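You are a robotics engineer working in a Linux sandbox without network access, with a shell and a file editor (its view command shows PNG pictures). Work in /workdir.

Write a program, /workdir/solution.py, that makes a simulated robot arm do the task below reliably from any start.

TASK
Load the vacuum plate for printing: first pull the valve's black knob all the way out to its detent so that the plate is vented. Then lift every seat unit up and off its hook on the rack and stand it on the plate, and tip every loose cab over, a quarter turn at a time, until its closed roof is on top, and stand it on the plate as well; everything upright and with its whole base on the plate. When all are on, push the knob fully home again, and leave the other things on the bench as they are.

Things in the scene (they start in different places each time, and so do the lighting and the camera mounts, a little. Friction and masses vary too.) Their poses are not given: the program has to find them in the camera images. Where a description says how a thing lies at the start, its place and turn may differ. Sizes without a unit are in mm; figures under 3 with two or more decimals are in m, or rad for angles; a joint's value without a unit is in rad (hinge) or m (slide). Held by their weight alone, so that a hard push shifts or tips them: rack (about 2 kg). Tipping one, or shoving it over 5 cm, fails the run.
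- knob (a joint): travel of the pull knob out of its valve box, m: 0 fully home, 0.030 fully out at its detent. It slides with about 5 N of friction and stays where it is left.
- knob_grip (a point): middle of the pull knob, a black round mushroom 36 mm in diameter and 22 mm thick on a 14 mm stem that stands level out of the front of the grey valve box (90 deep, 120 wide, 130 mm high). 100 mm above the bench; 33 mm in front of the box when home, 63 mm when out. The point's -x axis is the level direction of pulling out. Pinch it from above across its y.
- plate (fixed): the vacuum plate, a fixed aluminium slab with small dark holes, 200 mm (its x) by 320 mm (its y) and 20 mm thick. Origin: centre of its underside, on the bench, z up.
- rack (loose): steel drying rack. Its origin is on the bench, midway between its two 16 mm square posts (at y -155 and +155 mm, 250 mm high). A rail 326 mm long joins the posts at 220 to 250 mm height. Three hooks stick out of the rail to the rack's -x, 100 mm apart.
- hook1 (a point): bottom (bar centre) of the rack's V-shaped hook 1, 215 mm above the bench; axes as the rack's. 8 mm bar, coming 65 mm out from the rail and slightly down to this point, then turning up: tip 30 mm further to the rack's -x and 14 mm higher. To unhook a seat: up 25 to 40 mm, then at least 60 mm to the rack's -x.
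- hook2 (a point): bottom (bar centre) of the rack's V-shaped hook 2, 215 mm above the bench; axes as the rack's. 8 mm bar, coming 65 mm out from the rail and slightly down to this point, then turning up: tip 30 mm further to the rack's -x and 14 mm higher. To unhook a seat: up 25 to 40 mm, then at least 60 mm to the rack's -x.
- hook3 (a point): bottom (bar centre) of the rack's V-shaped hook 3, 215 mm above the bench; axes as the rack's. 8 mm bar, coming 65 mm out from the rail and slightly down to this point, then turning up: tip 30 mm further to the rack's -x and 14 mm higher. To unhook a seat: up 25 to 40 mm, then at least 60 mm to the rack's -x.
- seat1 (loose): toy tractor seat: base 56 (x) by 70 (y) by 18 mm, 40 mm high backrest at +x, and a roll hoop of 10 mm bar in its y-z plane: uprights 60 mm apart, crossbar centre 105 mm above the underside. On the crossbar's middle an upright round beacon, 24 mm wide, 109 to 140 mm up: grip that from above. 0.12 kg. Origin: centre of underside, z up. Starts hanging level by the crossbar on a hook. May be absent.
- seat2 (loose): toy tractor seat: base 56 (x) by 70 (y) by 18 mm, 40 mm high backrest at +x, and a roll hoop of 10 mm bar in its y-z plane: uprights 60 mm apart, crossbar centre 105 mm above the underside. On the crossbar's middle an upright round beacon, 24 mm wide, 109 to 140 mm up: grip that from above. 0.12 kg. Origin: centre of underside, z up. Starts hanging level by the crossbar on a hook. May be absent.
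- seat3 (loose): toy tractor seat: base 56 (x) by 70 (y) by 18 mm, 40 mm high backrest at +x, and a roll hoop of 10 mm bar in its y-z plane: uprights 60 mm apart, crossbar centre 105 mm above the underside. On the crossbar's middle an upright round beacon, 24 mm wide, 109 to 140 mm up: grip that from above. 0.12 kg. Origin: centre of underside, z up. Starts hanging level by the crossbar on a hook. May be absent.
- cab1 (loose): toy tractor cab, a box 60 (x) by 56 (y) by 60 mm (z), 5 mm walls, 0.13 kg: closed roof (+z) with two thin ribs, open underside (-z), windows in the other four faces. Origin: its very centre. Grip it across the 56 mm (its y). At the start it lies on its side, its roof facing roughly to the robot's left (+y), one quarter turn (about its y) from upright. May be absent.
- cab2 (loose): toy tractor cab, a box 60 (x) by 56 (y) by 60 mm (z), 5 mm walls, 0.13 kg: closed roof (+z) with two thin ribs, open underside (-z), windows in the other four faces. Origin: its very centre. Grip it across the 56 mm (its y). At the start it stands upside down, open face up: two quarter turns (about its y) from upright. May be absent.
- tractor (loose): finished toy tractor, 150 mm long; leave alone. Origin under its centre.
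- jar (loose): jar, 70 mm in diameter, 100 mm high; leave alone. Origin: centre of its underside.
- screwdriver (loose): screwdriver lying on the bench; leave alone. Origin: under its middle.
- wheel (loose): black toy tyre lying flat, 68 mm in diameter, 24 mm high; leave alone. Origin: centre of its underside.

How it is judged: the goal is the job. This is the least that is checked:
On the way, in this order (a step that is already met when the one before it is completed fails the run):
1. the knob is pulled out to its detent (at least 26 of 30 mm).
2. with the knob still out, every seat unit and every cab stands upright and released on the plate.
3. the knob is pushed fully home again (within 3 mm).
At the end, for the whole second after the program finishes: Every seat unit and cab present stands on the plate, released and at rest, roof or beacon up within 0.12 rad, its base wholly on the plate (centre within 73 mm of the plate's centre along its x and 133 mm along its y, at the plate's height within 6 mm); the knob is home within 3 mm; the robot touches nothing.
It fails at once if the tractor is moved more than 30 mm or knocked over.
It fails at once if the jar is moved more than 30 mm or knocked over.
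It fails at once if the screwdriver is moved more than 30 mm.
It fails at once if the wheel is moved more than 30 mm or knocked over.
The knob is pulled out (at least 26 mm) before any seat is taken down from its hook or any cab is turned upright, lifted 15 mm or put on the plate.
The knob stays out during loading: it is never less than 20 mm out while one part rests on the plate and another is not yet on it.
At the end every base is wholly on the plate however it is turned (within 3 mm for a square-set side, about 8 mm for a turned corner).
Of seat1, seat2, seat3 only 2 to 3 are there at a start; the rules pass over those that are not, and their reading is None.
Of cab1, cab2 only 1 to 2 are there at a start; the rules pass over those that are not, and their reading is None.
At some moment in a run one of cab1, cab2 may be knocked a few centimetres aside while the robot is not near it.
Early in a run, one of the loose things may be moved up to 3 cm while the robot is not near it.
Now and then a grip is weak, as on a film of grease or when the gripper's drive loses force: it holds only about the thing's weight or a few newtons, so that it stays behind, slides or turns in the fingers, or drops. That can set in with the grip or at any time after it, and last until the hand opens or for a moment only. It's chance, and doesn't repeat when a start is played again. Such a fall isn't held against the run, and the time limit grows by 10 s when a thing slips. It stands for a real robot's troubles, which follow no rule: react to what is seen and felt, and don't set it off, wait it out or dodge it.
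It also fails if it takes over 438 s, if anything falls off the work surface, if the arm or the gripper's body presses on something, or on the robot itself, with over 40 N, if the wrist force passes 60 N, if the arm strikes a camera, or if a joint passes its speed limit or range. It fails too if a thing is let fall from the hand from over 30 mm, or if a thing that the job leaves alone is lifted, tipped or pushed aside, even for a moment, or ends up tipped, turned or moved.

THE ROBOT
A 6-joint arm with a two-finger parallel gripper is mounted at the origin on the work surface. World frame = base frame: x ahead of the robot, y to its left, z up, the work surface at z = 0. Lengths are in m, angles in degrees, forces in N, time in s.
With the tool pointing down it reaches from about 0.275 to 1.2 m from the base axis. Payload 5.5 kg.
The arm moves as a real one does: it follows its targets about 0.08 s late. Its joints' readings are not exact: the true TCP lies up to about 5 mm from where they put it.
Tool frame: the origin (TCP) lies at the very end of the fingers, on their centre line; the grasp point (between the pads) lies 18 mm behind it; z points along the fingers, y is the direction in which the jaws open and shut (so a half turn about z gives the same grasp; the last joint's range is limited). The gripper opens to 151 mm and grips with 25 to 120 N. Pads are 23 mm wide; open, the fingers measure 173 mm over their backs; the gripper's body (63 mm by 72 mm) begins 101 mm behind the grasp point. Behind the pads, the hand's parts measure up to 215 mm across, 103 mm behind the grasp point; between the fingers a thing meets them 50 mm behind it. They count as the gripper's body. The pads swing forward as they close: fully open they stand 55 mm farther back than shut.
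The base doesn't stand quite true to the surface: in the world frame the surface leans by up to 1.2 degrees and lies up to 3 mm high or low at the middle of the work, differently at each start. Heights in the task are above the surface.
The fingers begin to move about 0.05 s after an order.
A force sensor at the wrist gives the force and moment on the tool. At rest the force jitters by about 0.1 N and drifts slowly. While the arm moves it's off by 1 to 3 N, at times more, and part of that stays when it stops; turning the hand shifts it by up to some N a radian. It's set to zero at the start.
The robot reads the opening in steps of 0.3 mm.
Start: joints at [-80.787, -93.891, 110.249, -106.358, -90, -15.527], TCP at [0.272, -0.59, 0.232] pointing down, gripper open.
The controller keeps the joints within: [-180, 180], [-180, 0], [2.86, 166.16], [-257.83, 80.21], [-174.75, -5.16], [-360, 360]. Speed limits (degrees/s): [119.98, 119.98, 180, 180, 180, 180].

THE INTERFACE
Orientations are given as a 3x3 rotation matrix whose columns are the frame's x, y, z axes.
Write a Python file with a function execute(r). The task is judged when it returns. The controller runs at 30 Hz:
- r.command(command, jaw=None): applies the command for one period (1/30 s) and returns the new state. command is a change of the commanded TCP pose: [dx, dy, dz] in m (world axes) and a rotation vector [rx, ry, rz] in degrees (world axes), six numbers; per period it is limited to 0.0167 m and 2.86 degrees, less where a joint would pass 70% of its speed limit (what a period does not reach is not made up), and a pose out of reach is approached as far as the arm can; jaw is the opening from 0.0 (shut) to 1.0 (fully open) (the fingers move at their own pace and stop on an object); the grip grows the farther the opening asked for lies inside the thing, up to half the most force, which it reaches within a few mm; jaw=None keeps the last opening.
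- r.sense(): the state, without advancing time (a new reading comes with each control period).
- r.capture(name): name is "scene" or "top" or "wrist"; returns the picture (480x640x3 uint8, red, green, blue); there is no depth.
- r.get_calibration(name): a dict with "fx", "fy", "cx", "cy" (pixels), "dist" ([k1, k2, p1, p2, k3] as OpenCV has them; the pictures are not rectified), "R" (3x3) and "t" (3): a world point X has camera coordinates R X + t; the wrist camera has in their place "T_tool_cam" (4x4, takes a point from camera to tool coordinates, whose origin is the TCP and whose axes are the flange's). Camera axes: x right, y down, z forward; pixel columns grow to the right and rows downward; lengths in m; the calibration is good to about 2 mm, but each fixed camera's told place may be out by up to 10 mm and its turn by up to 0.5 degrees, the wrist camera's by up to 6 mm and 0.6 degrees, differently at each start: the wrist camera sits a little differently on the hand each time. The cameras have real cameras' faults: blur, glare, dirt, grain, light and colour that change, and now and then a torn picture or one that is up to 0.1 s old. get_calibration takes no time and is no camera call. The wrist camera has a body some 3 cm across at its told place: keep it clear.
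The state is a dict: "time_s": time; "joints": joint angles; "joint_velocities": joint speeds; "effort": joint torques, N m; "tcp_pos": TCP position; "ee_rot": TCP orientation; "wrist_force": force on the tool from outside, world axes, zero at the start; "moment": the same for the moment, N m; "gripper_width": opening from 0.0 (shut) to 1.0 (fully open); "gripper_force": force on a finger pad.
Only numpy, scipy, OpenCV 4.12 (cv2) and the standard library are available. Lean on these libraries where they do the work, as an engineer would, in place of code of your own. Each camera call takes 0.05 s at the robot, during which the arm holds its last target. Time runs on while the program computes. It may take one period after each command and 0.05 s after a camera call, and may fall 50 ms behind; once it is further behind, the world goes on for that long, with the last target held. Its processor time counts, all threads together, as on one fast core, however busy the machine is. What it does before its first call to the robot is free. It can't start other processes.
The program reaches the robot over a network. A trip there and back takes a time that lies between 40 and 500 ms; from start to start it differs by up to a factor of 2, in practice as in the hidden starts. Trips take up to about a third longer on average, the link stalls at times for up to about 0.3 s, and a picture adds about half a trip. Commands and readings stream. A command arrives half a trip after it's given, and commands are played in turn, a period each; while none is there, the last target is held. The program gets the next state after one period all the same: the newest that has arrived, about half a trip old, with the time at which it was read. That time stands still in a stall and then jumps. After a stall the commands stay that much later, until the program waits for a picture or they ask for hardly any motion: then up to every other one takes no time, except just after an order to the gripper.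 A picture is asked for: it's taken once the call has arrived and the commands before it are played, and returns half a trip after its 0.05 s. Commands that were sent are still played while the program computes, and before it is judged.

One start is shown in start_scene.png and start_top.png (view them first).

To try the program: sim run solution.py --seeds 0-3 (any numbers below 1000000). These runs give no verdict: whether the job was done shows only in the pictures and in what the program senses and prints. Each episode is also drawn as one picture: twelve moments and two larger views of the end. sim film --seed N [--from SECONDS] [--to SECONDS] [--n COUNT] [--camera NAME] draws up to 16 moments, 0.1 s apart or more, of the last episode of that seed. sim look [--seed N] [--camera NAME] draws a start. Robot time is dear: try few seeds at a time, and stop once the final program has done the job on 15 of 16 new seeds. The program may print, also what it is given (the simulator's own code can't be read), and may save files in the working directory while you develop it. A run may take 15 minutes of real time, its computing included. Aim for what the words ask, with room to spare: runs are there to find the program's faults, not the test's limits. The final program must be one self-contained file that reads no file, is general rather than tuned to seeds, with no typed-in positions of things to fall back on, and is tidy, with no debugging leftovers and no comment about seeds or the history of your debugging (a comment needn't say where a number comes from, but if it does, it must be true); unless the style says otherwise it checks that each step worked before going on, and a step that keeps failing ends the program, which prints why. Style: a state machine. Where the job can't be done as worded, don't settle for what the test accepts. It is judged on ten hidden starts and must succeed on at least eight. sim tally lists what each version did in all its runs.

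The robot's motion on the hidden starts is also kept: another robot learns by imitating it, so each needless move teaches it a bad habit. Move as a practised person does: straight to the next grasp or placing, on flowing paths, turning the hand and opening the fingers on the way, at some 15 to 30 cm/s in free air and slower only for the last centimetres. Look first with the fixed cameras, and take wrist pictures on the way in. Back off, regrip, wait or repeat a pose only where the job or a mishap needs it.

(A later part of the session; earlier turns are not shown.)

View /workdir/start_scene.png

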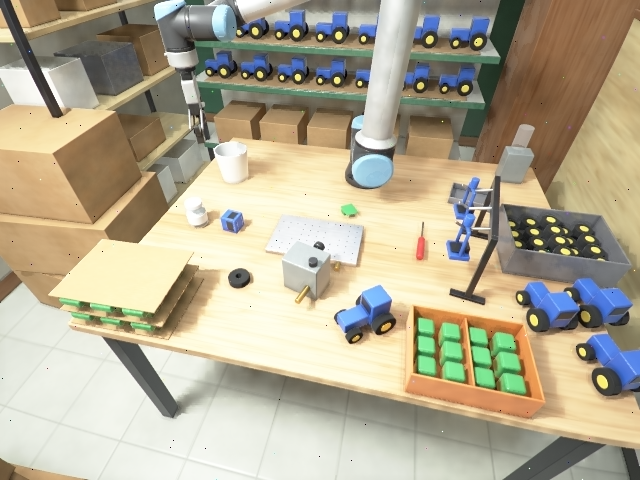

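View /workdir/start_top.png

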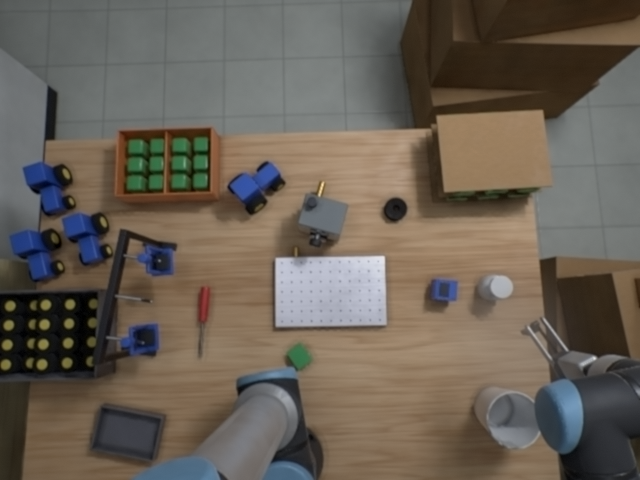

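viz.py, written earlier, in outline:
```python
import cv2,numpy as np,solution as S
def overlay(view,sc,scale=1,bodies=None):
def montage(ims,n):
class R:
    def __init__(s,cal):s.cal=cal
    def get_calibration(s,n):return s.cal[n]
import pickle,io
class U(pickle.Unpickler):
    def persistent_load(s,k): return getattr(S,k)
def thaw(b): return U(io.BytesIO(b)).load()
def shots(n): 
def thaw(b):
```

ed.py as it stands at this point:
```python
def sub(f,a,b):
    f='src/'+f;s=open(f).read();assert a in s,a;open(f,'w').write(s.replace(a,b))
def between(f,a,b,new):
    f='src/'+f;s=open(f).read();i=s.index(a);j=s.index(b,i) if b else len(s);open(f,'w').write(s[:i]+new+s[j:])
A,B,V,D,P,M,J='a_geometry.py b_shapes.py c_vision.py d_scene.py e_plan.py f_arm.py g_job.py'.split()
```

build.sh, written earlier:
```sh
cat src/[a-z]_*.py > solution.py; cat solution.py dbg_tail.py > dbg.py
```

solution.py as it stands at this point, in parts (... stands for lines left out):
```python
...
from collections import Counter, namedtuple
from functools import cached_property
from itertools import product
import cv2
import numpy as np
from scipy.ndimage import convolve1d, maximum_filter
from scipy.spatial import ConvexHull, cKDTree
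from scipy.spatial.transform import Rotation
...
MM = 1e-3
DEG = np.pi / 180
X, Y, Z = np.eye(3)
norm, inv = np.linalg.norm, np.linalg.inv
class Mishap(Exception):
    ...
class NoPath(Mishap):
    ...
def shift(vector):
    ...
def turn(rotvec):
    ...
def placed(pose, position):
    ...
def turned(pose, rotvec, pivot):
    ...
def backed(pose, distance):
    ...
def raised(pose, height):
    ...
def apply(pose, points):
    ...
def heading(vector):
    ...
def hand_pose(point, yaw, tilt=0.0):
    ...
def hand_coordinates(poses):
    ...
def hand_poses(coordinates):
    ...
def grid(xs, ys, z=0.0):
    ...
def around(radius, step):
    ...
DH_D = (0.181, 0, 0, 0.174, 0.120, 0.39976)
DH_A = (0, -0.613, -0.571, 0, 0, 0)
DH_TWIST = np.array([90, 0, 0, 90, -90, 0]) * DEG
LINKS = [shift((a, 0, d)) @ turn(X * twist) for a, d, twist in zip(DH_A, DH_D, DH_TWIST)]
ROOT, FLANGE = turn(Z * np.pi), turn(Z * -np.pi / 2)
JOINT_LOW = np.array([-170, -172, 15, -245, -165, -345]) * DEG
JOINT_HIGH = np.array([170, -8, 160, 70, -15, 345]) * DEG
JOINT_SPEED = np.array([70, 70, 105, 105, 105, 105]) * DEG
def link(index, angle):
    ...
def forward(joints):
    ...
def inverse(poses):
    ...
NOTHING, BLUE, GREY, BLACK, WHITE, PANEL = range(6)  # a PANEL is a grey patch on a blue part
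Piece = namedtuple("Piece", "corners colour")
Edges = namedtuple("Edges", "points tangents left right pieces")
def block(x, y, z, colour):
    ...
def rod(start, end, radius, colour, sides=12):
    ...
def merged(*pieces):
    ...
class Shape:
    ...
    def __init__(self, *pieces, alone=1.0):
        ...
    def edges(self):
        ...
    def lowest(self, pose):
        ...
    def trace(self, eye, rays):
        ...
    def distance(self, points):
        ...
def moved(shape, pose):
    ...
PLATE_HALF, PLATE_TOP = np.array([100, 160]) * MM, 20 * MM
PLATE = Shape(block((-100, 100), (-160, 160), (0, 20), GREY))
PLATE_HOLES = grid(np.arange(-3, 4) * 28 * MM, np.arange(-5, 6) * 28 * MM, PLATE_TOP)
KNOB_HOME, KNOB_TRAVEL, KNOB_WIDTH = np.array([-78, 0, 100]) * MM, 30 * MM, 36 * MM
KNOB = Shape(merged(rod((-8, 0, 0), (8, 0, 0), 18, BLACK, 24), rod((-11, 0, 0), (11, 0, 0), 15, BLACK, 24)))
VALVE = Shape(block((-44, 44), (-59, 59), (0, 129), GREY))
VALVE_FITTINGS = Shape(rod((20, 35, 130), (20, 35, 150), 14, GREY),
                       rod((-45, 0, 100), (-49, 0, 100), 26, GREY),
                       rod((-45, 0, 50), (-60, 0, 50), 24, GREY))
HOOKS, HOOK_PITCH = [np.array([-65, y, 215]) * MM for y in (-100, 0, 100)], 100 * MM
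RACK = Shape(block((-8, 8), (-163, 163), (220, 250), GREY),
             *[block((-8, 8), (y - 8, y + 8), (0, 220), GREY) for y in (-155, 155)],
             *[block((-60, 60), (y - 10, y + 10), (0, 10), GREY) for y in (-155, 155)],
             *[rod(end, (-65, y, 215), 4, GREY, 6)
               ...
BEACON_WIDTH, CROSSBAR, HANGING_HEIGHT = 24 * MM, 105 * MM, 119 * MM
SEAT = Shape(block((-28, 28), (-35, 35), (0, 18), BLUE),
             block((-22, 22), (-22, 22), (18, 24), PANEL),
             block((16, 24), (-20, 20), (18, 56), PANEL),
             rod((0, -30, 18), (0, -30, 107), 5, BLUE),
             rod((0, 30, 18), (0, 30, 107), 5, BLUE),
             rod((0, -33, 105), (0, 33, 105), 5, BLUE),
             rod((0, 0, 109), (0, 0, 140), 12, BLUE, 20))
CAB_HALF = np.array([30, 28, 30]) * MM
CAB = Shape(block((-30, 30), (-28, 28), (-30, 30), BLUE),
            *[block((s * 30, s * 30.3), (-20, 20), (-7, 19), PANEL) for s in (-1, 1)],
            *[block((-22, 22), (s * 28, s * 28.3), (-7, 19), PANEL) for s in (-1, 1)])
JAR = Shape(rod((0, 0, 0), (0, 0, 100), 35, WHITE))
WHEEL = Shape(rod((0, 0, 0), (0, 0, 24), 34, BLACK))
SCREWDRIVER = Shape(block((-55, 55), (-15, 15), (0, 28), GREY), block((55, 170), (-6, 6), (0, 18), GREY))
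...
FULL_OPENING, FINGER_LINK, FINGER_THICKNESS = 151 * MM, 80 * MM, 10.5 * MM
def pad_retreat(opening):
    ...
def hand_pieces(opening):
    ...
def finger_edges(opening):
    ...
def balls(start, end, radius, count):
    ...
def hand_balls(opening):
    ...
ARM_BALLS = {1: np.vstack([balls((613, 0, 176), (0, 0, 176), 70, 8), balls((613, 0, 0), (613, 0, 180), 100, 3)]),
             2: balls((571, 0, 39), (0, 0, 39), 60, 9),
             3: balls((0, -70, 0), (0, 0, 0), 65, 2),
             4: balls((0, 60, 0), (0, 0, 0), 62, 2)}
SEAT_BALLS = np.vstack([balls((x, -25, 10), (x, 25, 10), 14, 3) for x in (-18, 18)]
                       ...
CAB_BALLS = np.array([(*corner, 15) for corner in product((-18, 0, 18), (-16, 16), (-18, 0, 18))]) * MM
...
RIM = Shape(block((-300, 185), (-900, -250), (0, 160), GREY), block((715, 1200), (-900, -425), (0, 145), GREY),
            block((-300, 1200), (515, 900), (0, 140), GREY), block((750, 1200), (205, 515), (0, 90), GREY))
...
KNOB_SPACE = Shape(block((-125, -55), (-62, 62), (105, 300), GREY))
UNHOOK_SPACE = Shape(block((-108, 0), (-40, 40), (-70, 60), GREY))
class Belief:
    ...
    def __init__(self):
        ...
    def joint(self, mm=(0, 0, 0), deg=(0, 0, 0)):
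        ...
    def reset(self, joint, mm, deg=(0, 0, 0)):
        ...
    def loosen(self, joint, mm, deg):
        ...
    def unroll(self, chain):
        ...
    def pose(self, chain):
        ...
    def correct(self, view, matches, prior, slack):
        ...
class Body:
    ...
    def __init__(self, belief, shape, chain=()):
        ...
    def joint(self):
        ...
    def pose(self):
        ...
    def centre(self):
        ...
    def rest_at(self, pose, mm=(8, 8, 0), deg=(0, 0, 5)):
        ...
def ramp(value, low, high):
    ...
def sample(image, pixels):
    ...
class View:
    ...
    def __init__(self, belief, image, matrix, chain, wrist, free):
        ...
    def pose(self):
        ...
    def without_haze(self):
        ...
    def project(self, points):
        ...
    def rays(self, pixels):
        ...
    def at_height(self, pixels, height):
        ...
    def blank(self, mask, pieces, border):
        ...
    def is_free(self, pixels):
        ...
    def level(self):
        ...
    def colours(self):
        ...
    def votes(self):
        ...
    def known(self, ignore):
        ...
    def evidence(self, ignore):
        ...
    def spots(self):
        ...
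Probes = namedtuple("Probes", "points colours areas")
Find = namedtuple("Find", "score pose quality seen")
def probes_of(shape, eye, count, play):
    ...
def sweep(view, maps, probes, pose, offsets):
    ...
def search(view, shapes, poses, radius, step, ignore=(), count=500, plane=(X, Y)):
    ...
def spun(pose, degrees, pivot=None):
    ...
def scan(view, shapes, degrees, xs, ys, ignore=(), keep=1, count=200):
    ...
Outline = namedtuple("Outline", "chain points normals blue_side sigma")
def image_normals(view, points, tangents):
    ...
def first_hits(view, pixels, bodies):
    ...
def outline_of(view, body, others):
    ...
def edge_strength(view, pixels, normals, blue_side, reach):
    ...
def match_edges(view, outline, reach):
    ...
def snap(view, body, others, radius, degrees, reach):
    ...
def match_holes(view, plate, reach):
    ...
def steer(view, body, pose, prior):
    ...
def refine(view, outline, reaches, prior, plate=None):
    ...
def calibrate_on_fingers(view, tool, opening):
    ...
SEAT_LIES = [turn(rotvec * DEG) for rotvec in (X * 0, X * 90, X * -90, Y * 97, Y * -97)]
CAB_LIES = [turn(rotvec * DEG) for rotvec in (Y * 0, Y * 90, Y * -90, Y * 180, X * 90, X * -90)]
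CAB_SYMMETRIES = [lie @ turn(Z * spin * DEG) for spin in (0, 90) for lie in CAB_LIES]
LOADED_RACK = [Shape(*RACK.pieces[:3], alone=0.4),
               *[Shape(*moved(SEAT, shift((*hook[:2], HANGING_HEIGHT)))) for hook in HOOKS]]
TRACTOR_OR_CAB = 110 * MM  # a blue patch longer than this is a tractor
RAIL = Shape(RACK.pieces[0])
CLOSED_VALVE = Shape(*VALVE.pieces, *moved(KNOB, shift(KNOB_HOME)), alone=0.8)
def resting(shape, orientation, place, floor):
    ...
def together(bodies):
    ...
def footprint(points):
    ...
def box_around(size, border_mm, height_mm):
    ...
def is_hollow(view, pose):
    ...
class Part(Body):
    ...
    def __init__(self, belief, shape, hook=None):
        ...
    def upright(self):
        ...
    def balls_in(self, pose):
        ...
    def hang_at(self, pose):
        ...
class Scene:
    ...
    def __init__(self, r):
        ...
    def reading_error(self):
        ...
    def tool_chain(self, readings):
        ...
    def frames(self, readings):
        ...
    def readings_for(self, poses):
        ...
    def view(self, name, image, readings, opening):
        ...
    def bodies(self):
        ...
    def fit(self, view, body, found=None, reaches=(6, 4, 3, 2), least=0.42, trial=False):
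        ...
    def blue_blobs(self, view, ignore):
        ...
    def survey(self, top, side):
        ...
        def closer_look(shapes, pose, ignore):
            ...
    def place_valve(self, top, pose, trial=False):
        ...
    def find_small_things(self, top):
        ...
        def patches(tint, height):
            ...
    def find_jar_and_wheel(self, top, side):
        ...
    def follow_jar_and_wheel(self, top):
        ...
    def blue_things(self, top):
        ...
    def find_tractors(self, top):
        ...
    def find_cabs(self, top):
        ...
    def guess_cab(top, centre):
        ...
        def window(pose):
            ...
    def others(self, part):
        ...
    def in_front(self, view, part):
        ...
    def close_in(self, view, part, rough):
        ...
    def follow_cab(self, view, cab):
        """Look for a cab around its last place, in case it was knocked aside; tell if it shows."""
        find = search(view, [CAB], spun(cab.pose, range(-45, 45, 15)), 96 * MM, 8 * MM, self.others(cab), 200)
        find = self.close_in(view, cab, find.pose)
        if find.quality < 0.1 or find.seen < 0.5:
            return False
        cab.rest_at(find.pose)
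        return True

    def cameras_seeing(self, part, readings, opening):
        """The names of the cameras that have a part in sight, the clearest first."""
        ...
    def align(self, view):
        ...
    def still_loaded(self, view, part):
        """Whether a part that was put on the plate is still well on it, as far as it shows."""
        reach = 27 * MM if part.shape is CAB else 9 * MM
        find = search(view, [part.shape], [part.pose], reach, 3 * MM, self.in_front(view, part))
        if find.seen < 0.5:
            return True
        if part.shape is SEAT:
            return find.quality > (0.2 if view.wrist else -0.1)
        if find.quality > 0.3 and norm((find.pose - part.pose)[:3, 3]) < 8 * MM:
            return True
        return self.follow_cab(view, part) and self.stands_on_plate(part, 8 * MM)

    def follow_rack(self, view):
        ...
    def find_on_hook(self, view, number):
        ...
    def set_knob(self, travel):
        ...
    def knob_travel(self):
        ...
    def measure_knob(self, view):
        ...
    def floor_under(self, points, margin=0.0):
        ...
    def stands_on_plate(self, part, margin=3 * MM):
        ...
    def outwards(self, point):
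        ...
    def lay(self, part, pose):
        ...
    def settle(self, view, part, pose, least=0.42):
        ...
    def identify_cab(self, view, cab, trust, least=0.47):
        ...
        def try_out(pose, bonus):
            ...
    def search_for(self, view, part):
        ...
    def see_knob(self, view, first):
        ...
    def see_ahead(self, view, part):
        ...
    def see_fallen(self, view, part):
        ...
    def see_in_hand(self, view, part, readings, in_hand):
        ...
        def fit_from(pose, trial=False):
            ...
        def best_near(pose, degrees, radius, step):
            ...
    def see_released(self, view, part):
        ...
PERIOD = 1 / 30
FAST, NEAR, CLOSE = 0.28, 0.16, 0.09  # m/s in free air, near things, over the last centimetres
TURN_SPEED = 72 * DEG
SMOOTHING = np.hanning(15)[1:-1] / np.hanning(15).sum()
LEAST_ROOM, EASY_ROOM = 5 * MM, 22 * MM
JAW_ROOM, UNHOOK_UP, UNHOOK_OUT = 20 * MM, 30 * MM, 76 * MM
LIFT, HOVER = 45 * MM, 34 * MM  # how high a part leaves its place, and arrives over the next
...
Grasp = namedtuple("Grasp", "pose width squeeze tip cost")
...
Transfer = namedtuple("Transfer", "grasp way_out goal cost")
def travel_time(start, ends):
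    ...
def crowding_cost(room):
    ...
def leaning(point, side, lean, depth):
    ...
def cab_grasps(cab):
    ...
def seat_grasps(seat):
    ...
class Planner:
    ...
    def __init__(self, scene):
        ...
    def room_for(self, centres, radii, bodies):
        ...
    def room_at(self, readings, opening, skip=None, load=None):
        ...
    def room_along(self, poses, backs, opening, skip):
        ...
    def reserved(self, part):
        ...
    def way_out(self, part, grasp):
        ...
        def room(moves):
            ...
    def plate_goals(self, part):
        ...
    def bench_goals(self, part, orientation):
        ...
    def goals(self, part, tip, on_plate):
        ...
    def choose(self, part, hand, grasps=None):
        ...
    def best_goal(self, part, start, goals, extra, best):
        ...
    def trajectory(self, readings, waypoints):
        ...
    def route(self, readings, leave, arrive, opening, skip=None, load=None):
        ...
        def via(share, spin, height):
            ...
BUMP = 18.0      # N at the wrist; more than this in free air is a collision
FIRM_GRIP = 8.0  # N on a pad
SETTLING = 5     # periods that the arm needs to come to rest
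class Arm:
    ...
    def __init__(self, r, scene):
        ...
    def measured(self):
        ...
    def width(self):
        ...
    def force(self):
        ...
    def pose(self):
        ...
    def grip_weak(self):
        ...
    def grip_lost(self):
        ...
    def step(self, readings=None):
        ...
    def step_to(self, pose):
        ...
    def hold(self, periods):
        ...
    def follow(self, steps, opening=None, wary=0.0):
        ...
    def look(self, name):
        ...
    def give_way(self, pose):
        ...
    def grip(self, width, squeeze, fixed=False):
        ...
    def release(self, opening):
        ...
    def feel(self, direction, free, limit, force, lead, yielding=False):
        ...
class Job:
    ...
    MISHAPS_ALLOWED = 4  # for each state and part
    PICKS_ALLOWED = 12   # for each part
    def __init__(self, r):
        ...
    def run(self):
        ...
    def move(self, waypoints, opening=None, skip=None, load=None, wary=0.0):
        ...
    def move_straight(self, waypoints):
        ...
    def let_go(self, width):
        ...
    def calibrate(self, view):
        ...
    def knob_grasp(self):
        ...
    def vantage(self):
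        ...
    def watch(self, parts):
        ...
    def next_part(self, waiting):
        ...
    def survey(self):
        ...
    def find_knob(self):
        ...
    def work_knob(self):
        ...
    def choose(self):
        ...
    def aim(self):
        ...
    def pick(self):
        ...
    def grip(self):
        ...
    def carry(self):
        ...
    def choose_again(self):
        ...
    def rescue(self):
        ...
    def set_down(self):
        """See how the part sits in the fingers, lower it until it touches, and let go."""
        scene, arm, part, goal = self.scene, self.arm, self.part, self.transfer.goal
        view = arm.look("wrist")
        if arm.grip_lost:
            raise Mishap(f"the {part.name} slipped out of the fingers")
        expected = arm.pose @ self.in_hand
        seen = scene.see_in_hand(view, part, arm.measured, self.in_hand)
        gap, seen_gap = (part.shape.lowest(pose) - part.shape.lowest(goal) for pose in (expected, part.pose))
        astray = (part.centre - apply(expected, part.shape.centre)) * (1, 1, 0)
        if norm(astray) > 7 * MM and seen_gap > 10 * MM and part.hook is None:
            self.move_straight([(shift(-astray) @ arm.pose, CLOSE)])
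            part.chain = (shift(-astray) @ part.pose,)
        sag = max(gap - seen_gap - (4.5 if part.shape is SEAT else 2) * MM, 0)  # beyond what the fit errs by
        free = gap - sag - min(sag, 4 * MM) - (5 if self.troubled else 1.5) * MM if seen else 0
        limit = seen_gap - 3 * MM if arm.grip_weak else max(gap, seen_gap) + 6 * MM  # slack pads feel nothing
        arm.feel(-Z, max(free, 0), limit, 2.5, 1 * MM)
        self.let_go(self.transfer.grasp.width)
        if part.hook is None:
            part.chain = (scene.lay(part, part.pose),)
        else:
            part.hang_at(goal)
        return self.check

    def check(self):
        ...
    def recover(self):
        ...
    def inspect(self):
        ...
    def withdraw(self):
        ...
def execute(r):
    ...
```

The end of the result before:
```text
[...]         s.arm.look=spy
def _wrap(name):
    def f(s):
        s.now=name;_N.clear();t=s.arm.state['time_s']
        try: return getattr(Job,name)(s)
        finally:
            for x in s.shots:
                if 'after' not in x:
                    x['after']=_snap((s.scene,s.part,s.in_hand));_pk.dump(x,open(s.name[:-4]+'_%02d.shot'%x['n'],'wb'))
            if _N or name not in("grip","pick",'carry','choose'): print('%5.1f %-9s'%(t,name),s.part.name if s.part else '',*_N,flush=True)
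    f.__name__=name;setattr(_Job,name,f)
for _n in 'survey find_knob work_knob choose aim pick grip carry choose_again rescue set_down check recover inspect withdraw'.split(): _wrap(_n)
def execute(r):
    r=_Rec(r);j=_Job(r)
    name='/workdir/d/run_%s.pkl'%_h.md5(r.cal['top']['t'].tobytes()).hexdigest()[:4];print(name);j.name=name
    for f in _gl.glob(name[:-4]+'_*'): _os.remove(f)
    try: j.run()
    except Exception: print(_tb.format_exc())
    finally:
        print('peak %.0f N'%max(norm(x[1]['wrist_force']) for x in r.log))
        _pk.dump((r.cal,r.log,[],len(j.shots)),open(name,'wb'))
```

```bash
cd /workdir && sim run dbg.py --seeds 66,68,69,70 2>&1 | tee d/o30.txt | grep -v "drawn\|printed" | cut -c1-170
```

```text
seed 66: ran (117.32 s, 6.45 s of it while the program computed)
  peaks (forces smoothed over 0.04 s; joint_speed as a share of its limit): {'wrist_N': 38.57, 'joint_speed': 0.57}
    /workdir/d/run_cf08.pkl
      0.0 survey     0.97 0.84 0.77 0.37 0.46 0.63 0.84
      1.4 find_knob  0.72 0.70
      5.5 work_knob  feel(free 28.5 lim 37.0)=30.0
     10.9 aim       seat 0.75
     18.0 set_down  seat 0.81 0.81 feel(free 32.5 lim 40.0)=34.5
     21.1 check     seat 0.54
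     21.7 aim       seat 0.66
     28.1 set_down  seat 0.44 0.44 0.44 feel(free 0.0 lim 40.0)=34.0
     43.0 check     seat 0.52
     43.6 aim       seat 0.85
     51.3 set_down  seat 0.54 0.32 0.54 feel(free 25.7 lim 40.0)=26.5
     53.9 check     seat 0.68
     55.0 aim       cab 0.91 0.49 0.92
     62.6 set_down  cab 1.00 1.00 feel(free 32.5 lim 40.0)=32.7
     65.0 check     cab 0.98 0.98 0.98 0.56 0.56 0.56 0.98
     65.6 aim       cab 0.18 0.26 0.99 0.99 1.00 1.00
     74.3 set_down  cab 0.99 0.99 feel(free 32.5 lim 40.1)=34.4
     77.4 check     cab 0.85 0.86 0.66 0.85
     77.9 pick      cab cab:True
     83.8 set_down  cab 0.36 0.17 0.36 feel(free 0.0 lim 40.0)=35.1
    100.7 check     cab 0.92 1.00 1.00 1.00 0.00 1.00 0.87 0.92
    101.3 find_knob cab
    103.5 inspect   cab cab:True cab:False seat:True seat:True seat:True
    104.8 aim       cab 0.91 0.88 0.91 0.56 0.38 0.38 0.91
    107.3 find_knob cab
    109.1 inspect   cab cab:True seat:True seat:True seat:True
    109.6 work_knob cab feel(free 28.5 lim 37.0)=30.3
    114.5 withdraw  cab
    Done after 115.7 s: 5 parts stand on the plate.
    peak 39 N
seed 68: ran (75.51 s, 4.03 s of it while the program computed)
  peaks (forces smoothed over 0.04 s; joint_speed as a share of its limit): {'wrist_N': 31.33, 'joint_speed': 0.57}
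    /workdir/d/run_9894.pkl
      0.0 survey     0.98 0.85 0.85 0.53 0.32 0.22 0.85
      1.3 find_knob  0.74 0.70
      5.1 work_knob  feel(free 26.6 lim 35.1)=28.5
     10.4 aim       seat 0.85
     17.4 set_down  seat 0.77 0.77 feel(free 28.4 lim 40.0)=34.1
     21.9 check     seat 0.75
     22.4 aim       seat 0.88
     28.9 set_down  seat 0.79 0.79 feel(free 30.6 lim 40.0)=31.1
     31.2 check     seat 0.77
     32.2 aim       cab 0.96 0.96 0.96 0.60 0.48 0.48 0.95
     41.5 set_down  cab 0.96 0.96 feel(free 32.5 lim 40.0)=35.2
     44.8 check     cab 0.93 0.93 0.92
     50.2 set_down  cab 0.84 0.84 feel(free 29.2 lim 40.0)=27.5
     52.6 check     cab 0.70 0.70
     53.1 aim       cab 0.95 0.61 0.95
     56.0 pick      cab cab:True
     61.4 set_down  cab 0.97 0.97 feel(free 32.5 lim 40.0)=33.2
     63.8 check     cab 0.98 0.98 0.98 0.56 0.56 0.56 0.98
     64.3 find_knob cab
     66.6 inspect   cab cab:True cab:True seat:True seat:True
     67.1 work_knob cab feel(free 28.5 lim 37.0)=30.3
     71.7 withdraw  cab cab:True cab:True
    Done after 73.9 s: 4 parts stand on the plate.
    peak 32 N
seed 69: ran (89.09 s, 4.78 s of it while the program computed)
  peaks (forces smoothed over 0.04 s; joint_speed as a share of its limit): {'wrist_N': 33.93, 'joint_speed': 0.58}
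    /workdir/d/run_7214.pkl
      0.0 survey     0.96 0.94 0.94 0.40 0.44 0.36 0.94
      1.3 find_knob  0.74 0.83
      5.0 work_knob  feel(free 28.5 lim 37.0)=29.6
     10.1 aim       seat 0.76
     17.7 set_down  seat 0.86 0.86 feel(free 32.5 lim 40.0)=33.3
     20.2 check     seat 0.76
     20.8 aim       seat 0.84
     27.2 set_down  seat 0.90 0.90 feel(free 32.5 lim 40.0)=34.0
     30.0 check     seat 0.79
     30.5 aim       seat 0.79
     38.1 set_down  seat 0.92 0.92 feel(free 32.5 lim 40.0)=33.9
     41.0 check     seat 0.71
     42.0 aim       cab 0.92 0.59 0.92
     49.8 set_down  cab 0.79 0.79 feel(free 32.5 lim 40.2)=34.7
     52.9 check     cab 0.59 0.41 0.58
     53.4 aim       cab 0.48 0.99 0.99
     63.1 set_down  cab 0.80 0.80 feel(free 32.5 lim 40.0)=34.0
     66.0 check     cab 0.78 0.44 0.78
     66.5 pick      cab cab:True
     73.9 set_down  cab 0.94 0.94 feel(free 32.5 lim 41.1)=33.9
     76.7 check     cab 0.80 0.82 0.80 0.57 0.56 0.57 0.80
     77.3 find_knob cab
     79.8 inspect   cab cab:True cab:False cab:True seat:True seat:True seat:True
     81.1 work_knob cab feel(free 28.5 lim 37.0)=30.3
     85.6 withdraw  cab cab:True cab:True
    Done after 87.5 s: 5 parts stand on the plate.
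    peak 35 N
seed 70: ran (66.64 s, 3.32 s of it while the program computed)
  peaks (forces smoothed over 0.04 s; joint_speed as a share of its limit): {'wrist_N': 33.88, 'joint_speed': 0.56}
    /workdir/d/run_ecb1.pkl
      0.0 survey     0.97 0.87 0.83 0.39 0.31 0.23 0.87
      1.5 find_knob  0.88 0.75
      5.5 work_knob  feel(free 28.5 lim 37.0)=29.0
     10.9 aim       seat 0.85
     18.0 set_down  seat 0.87 0.87 feel(free 32.5 lim 40.0)=35.7
     21.7 check     seat 0.84
     22.2 aim       seat 0.87
     29.1 set_down  seat 0.87 0.87 feel(free 32.5 lim 40.0)=34.4
     32.2 check     seat 0.80
     32.8 aim       seat 0.89
     40.3 set_down  seat 0.91 0.91 feel(free 32.5 lim 40.0)=35.0
     43.7 check     seat 0.78
     44.8 aim       cab 0.91 0.59 0.91
     52.1 set_down  cab 0.86 0.86 feel(free 32.5 lim 40.0)=34.6
     55.4 check     cab 0.62 0.49 0.62
     55.9 find_knob cab
     57.9 inspect   cab cab:True seat:True seat:True seat:True
     58.5 work_knob cab feel(free 28.5 lim 37.0)=30.4
     63.8 withdraw  cab
    Done after 65.0 s: 4 parts stand on the plate.
    peak 35 N
4 run
```

```bash
cd /workdir && cat show.py t8.py; python3 - <<'E'
from viz import *
o=[]
for s in shots('cf08'):
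    if s['state'] in('set_down','inspect') or (s['state']=='aim' and s['t']>100):
        sc,p,ih=thaw(s['after']) ; sb,pb,ihb=thaw(s['before'])
        v=sb.view(s['cam'],s['img'],s['q'],s['w'])
        if s['state']=='set_down': pb.chain=(sb.frames(s['q'])[5]@ihb,)
        im=overlay(v,sb);cv2.putText(im,'%s %.1f'%(s['state'],s['t']),(10,30),0,1,(0,0,0),2);o.append(im)
cv2.imwrite('d/y.png',montage(o,3))
E
```

View /workdir/d/y.png

```text
import sys;from viz import *
sh=[x for x in shots(sys.argv[1]) if x['state']!='survey'];sel=sys.argv[2] if len(sys.argv)>2 else "x['cam']=='wrist'"
z=int(sys.argv[3]) if len(sys.argv)>3 else 1
o=[]
for x in sh:
    if not eval(sel): continue
    sc,part,ih=thaw(x['after'])
    if x['state']=='set_down': part.chain=sc.tool_chain(x['q'])+(ih,)
    v=sc.view(x['cam'],x['img'],x['q'],x['w']);im=overlay(v,sc,z)
    im=im[:400] if z==1 else im[70*z:330*z,200*z:500*z].copy()
    cv2.putText(im,'%s %.1f'%(x['state'],x['t']),(8,24),0,.7,(255,255,255),2);o.append(im)
cv2.imwrite('d/z.png',montage(o,3))
from viz import *
import sys
o=[]
for n,t in eval(sys.argv[1]):
    for x in shots(n):
        if abs(x['t']-t)<.75:
            sc,p,ih=thaw(x[sys.argv[2]]);v=sc.view(x['cam'],x['img'],x['q'],x['w'])
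            if x['cam']=='wrist': im=overlay(v,sc,1)
            else:
                c=(v.project(sc.plate.centre)*3).astype(int);im=overlay(v,sc,3)[c[1]-260:c[1]+220,c[0]-320:c[0]+320].copy()
            cv2.putText(im,'%s %s %.1f'%(n,x['state'],x['t']),(8,24),0,.7,(255,255,255),2);o.append(im)
cv2.imwrite('d/z.png',montage(o,3))
```

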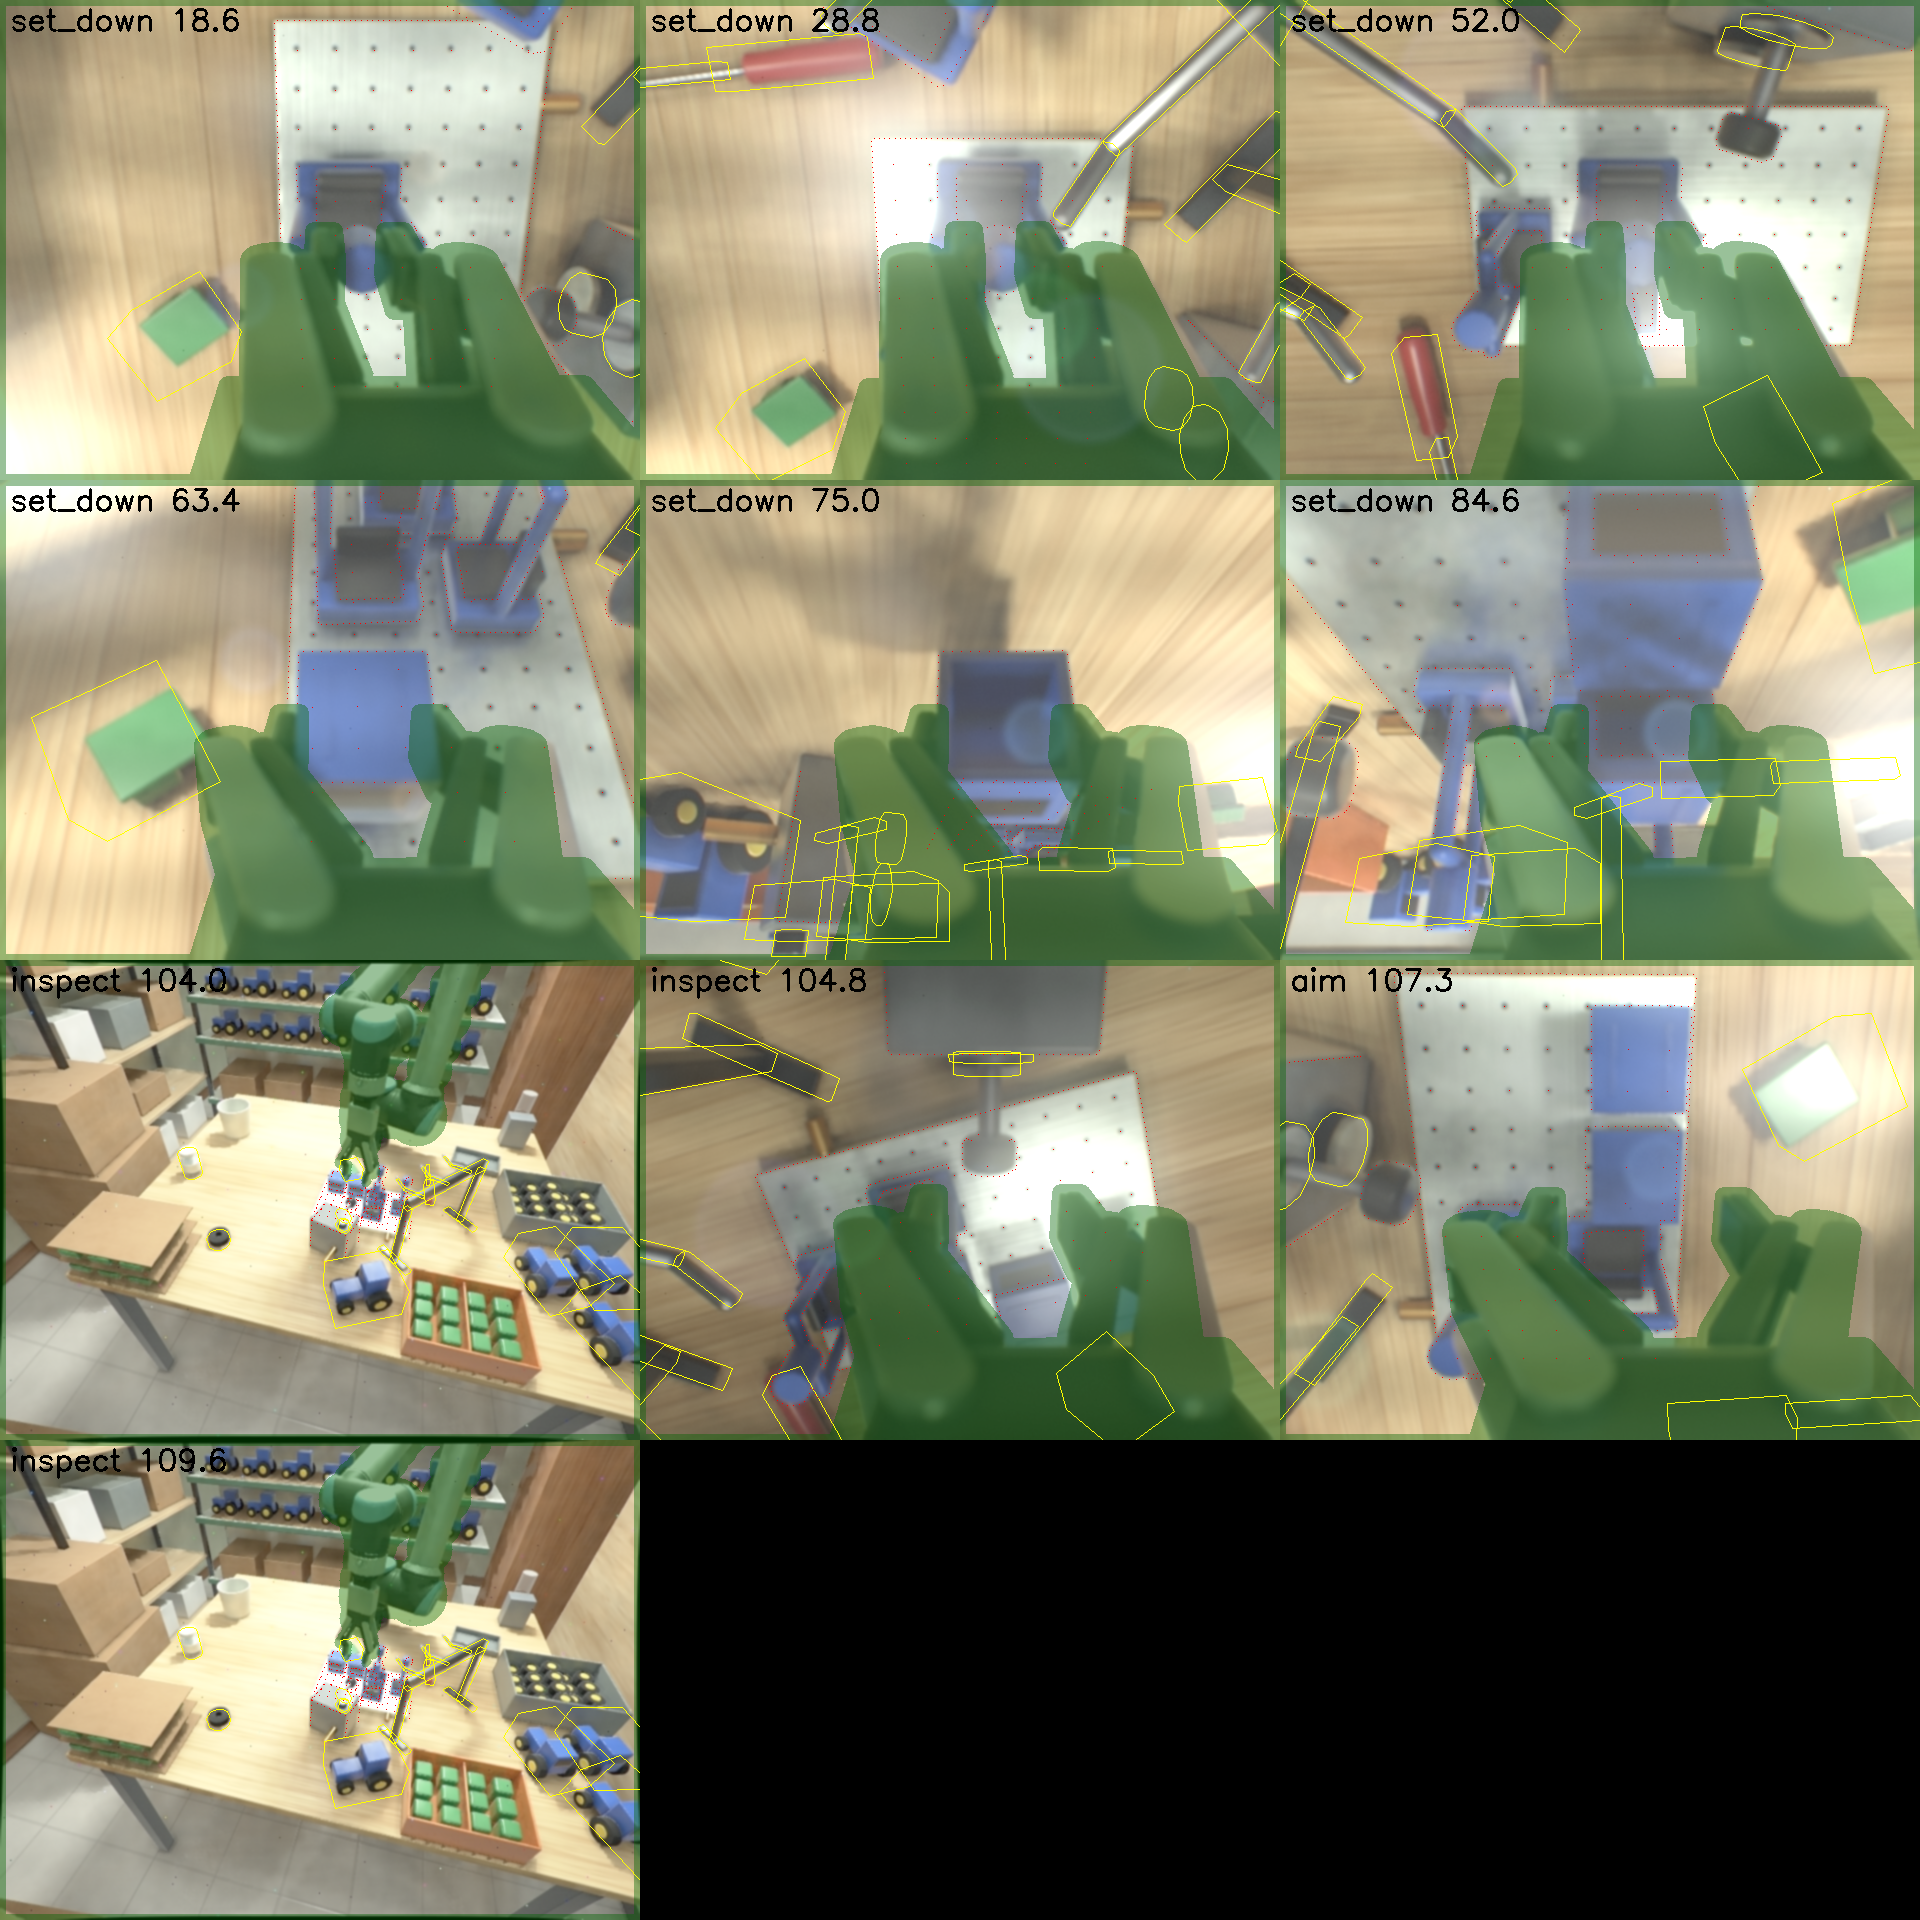

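```bash
cd /workdir && python3 - <<'E'
from ed import *
sub(J,'''        free = gap - sag - min(sag, 4 * MM) - (5 if self.troubled else 1.5) * MM if seen else 0
''','''        doubt = (5 if self.troubled else 1.5) if seen else (40 if self.troubled else 14)
        free = gap - sag - min(sag, 4 * MM) - doubt * MM
''')
sub(J,"arm.feel(-Z, max(free, 0), limit, 2.5, 1 * MM)","arm.feel(-Z, max(free, 0), limit, 2.5, (1 if seen else 1.7) * MM)")
sub(D,'''            return True
        return self.follow_cab(view, part) and self.stands_on_plate(part, 8 * MM)''','''            return True
        if view.wrist and self.fit(view, part, reaches=(4, 3), trial=True) > 0.6:  # glare takes the colour only
            return True
        return self.follow_cab(view, part) and self.stands_on_plate(part, 8 * MM)''')
E
sh build.sh; timeout 300 python3 - <<'E'
from viz import *
import glob
for f in sorted(glob.glob('d/run_*.pkl')):
  for s in shots(f[6:10]):
    if s['state'] in('inspect','pick','withdraw') and s['cam']=='wrist':
        sc,p,ih=thaw(s['before']);v=sc.view(s['cam'],s['img'],s['q'],s['w'])
        for c in sc.parts:
            if c.shape is S.CAB and c.loaded:
                fd=S.search(v,[S.CAB],[c.pose],.027,.003,sc.in_front(v,c))
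                if fd.seen<.5: continue
                a=sc.fit(v,c,reaches=(4,3),trial=True);ch=c.chain;o=[]
                for d in ((.02,0),(0,.02),(-.02,0),(0,-.02),(.03,.03)):
                    c.chain=(S.shift((*d,0)),)+ch;o.append(round(float(sc.fit(v,c,reaches=(4,3),trial=True)),2))
                c.chain=ch;print(f[6:10],round(s['t'],1),'q %.2f seen %.2f sup %.2f'%(fd.quality,fd.seen,a),o)
E
```

```text
117f 80.9 q 0.91 seen 1.00 sup 0.98 [0.48, 0.32, 0.33, 0.34, 0.0]
117f 87.5 q 0.73 seen 0.73 sup 0.98 [0.54, 0.45, 0.39, 0.27, 0.29]
7214 81.1 q 0.84 seen 0.63 sup 0.75 [0.32, 0.27, 0.28, 0.23, 0.0]
96fc 54.6 q 0.93 seen 0.78 sup 0.96 [0.58, 0.29, 0.38, 0.08, 0.12]
cf08 104.8 q 0.08 seen 0.69 sup 0.99 [0.2, 0.43, 0.09, 0.0, 0.23]
db44 78.2 q 0.20 seen 0.65 sup 0.20 [0.42, 0.0, 0.42, 0.24, 0.0]
```

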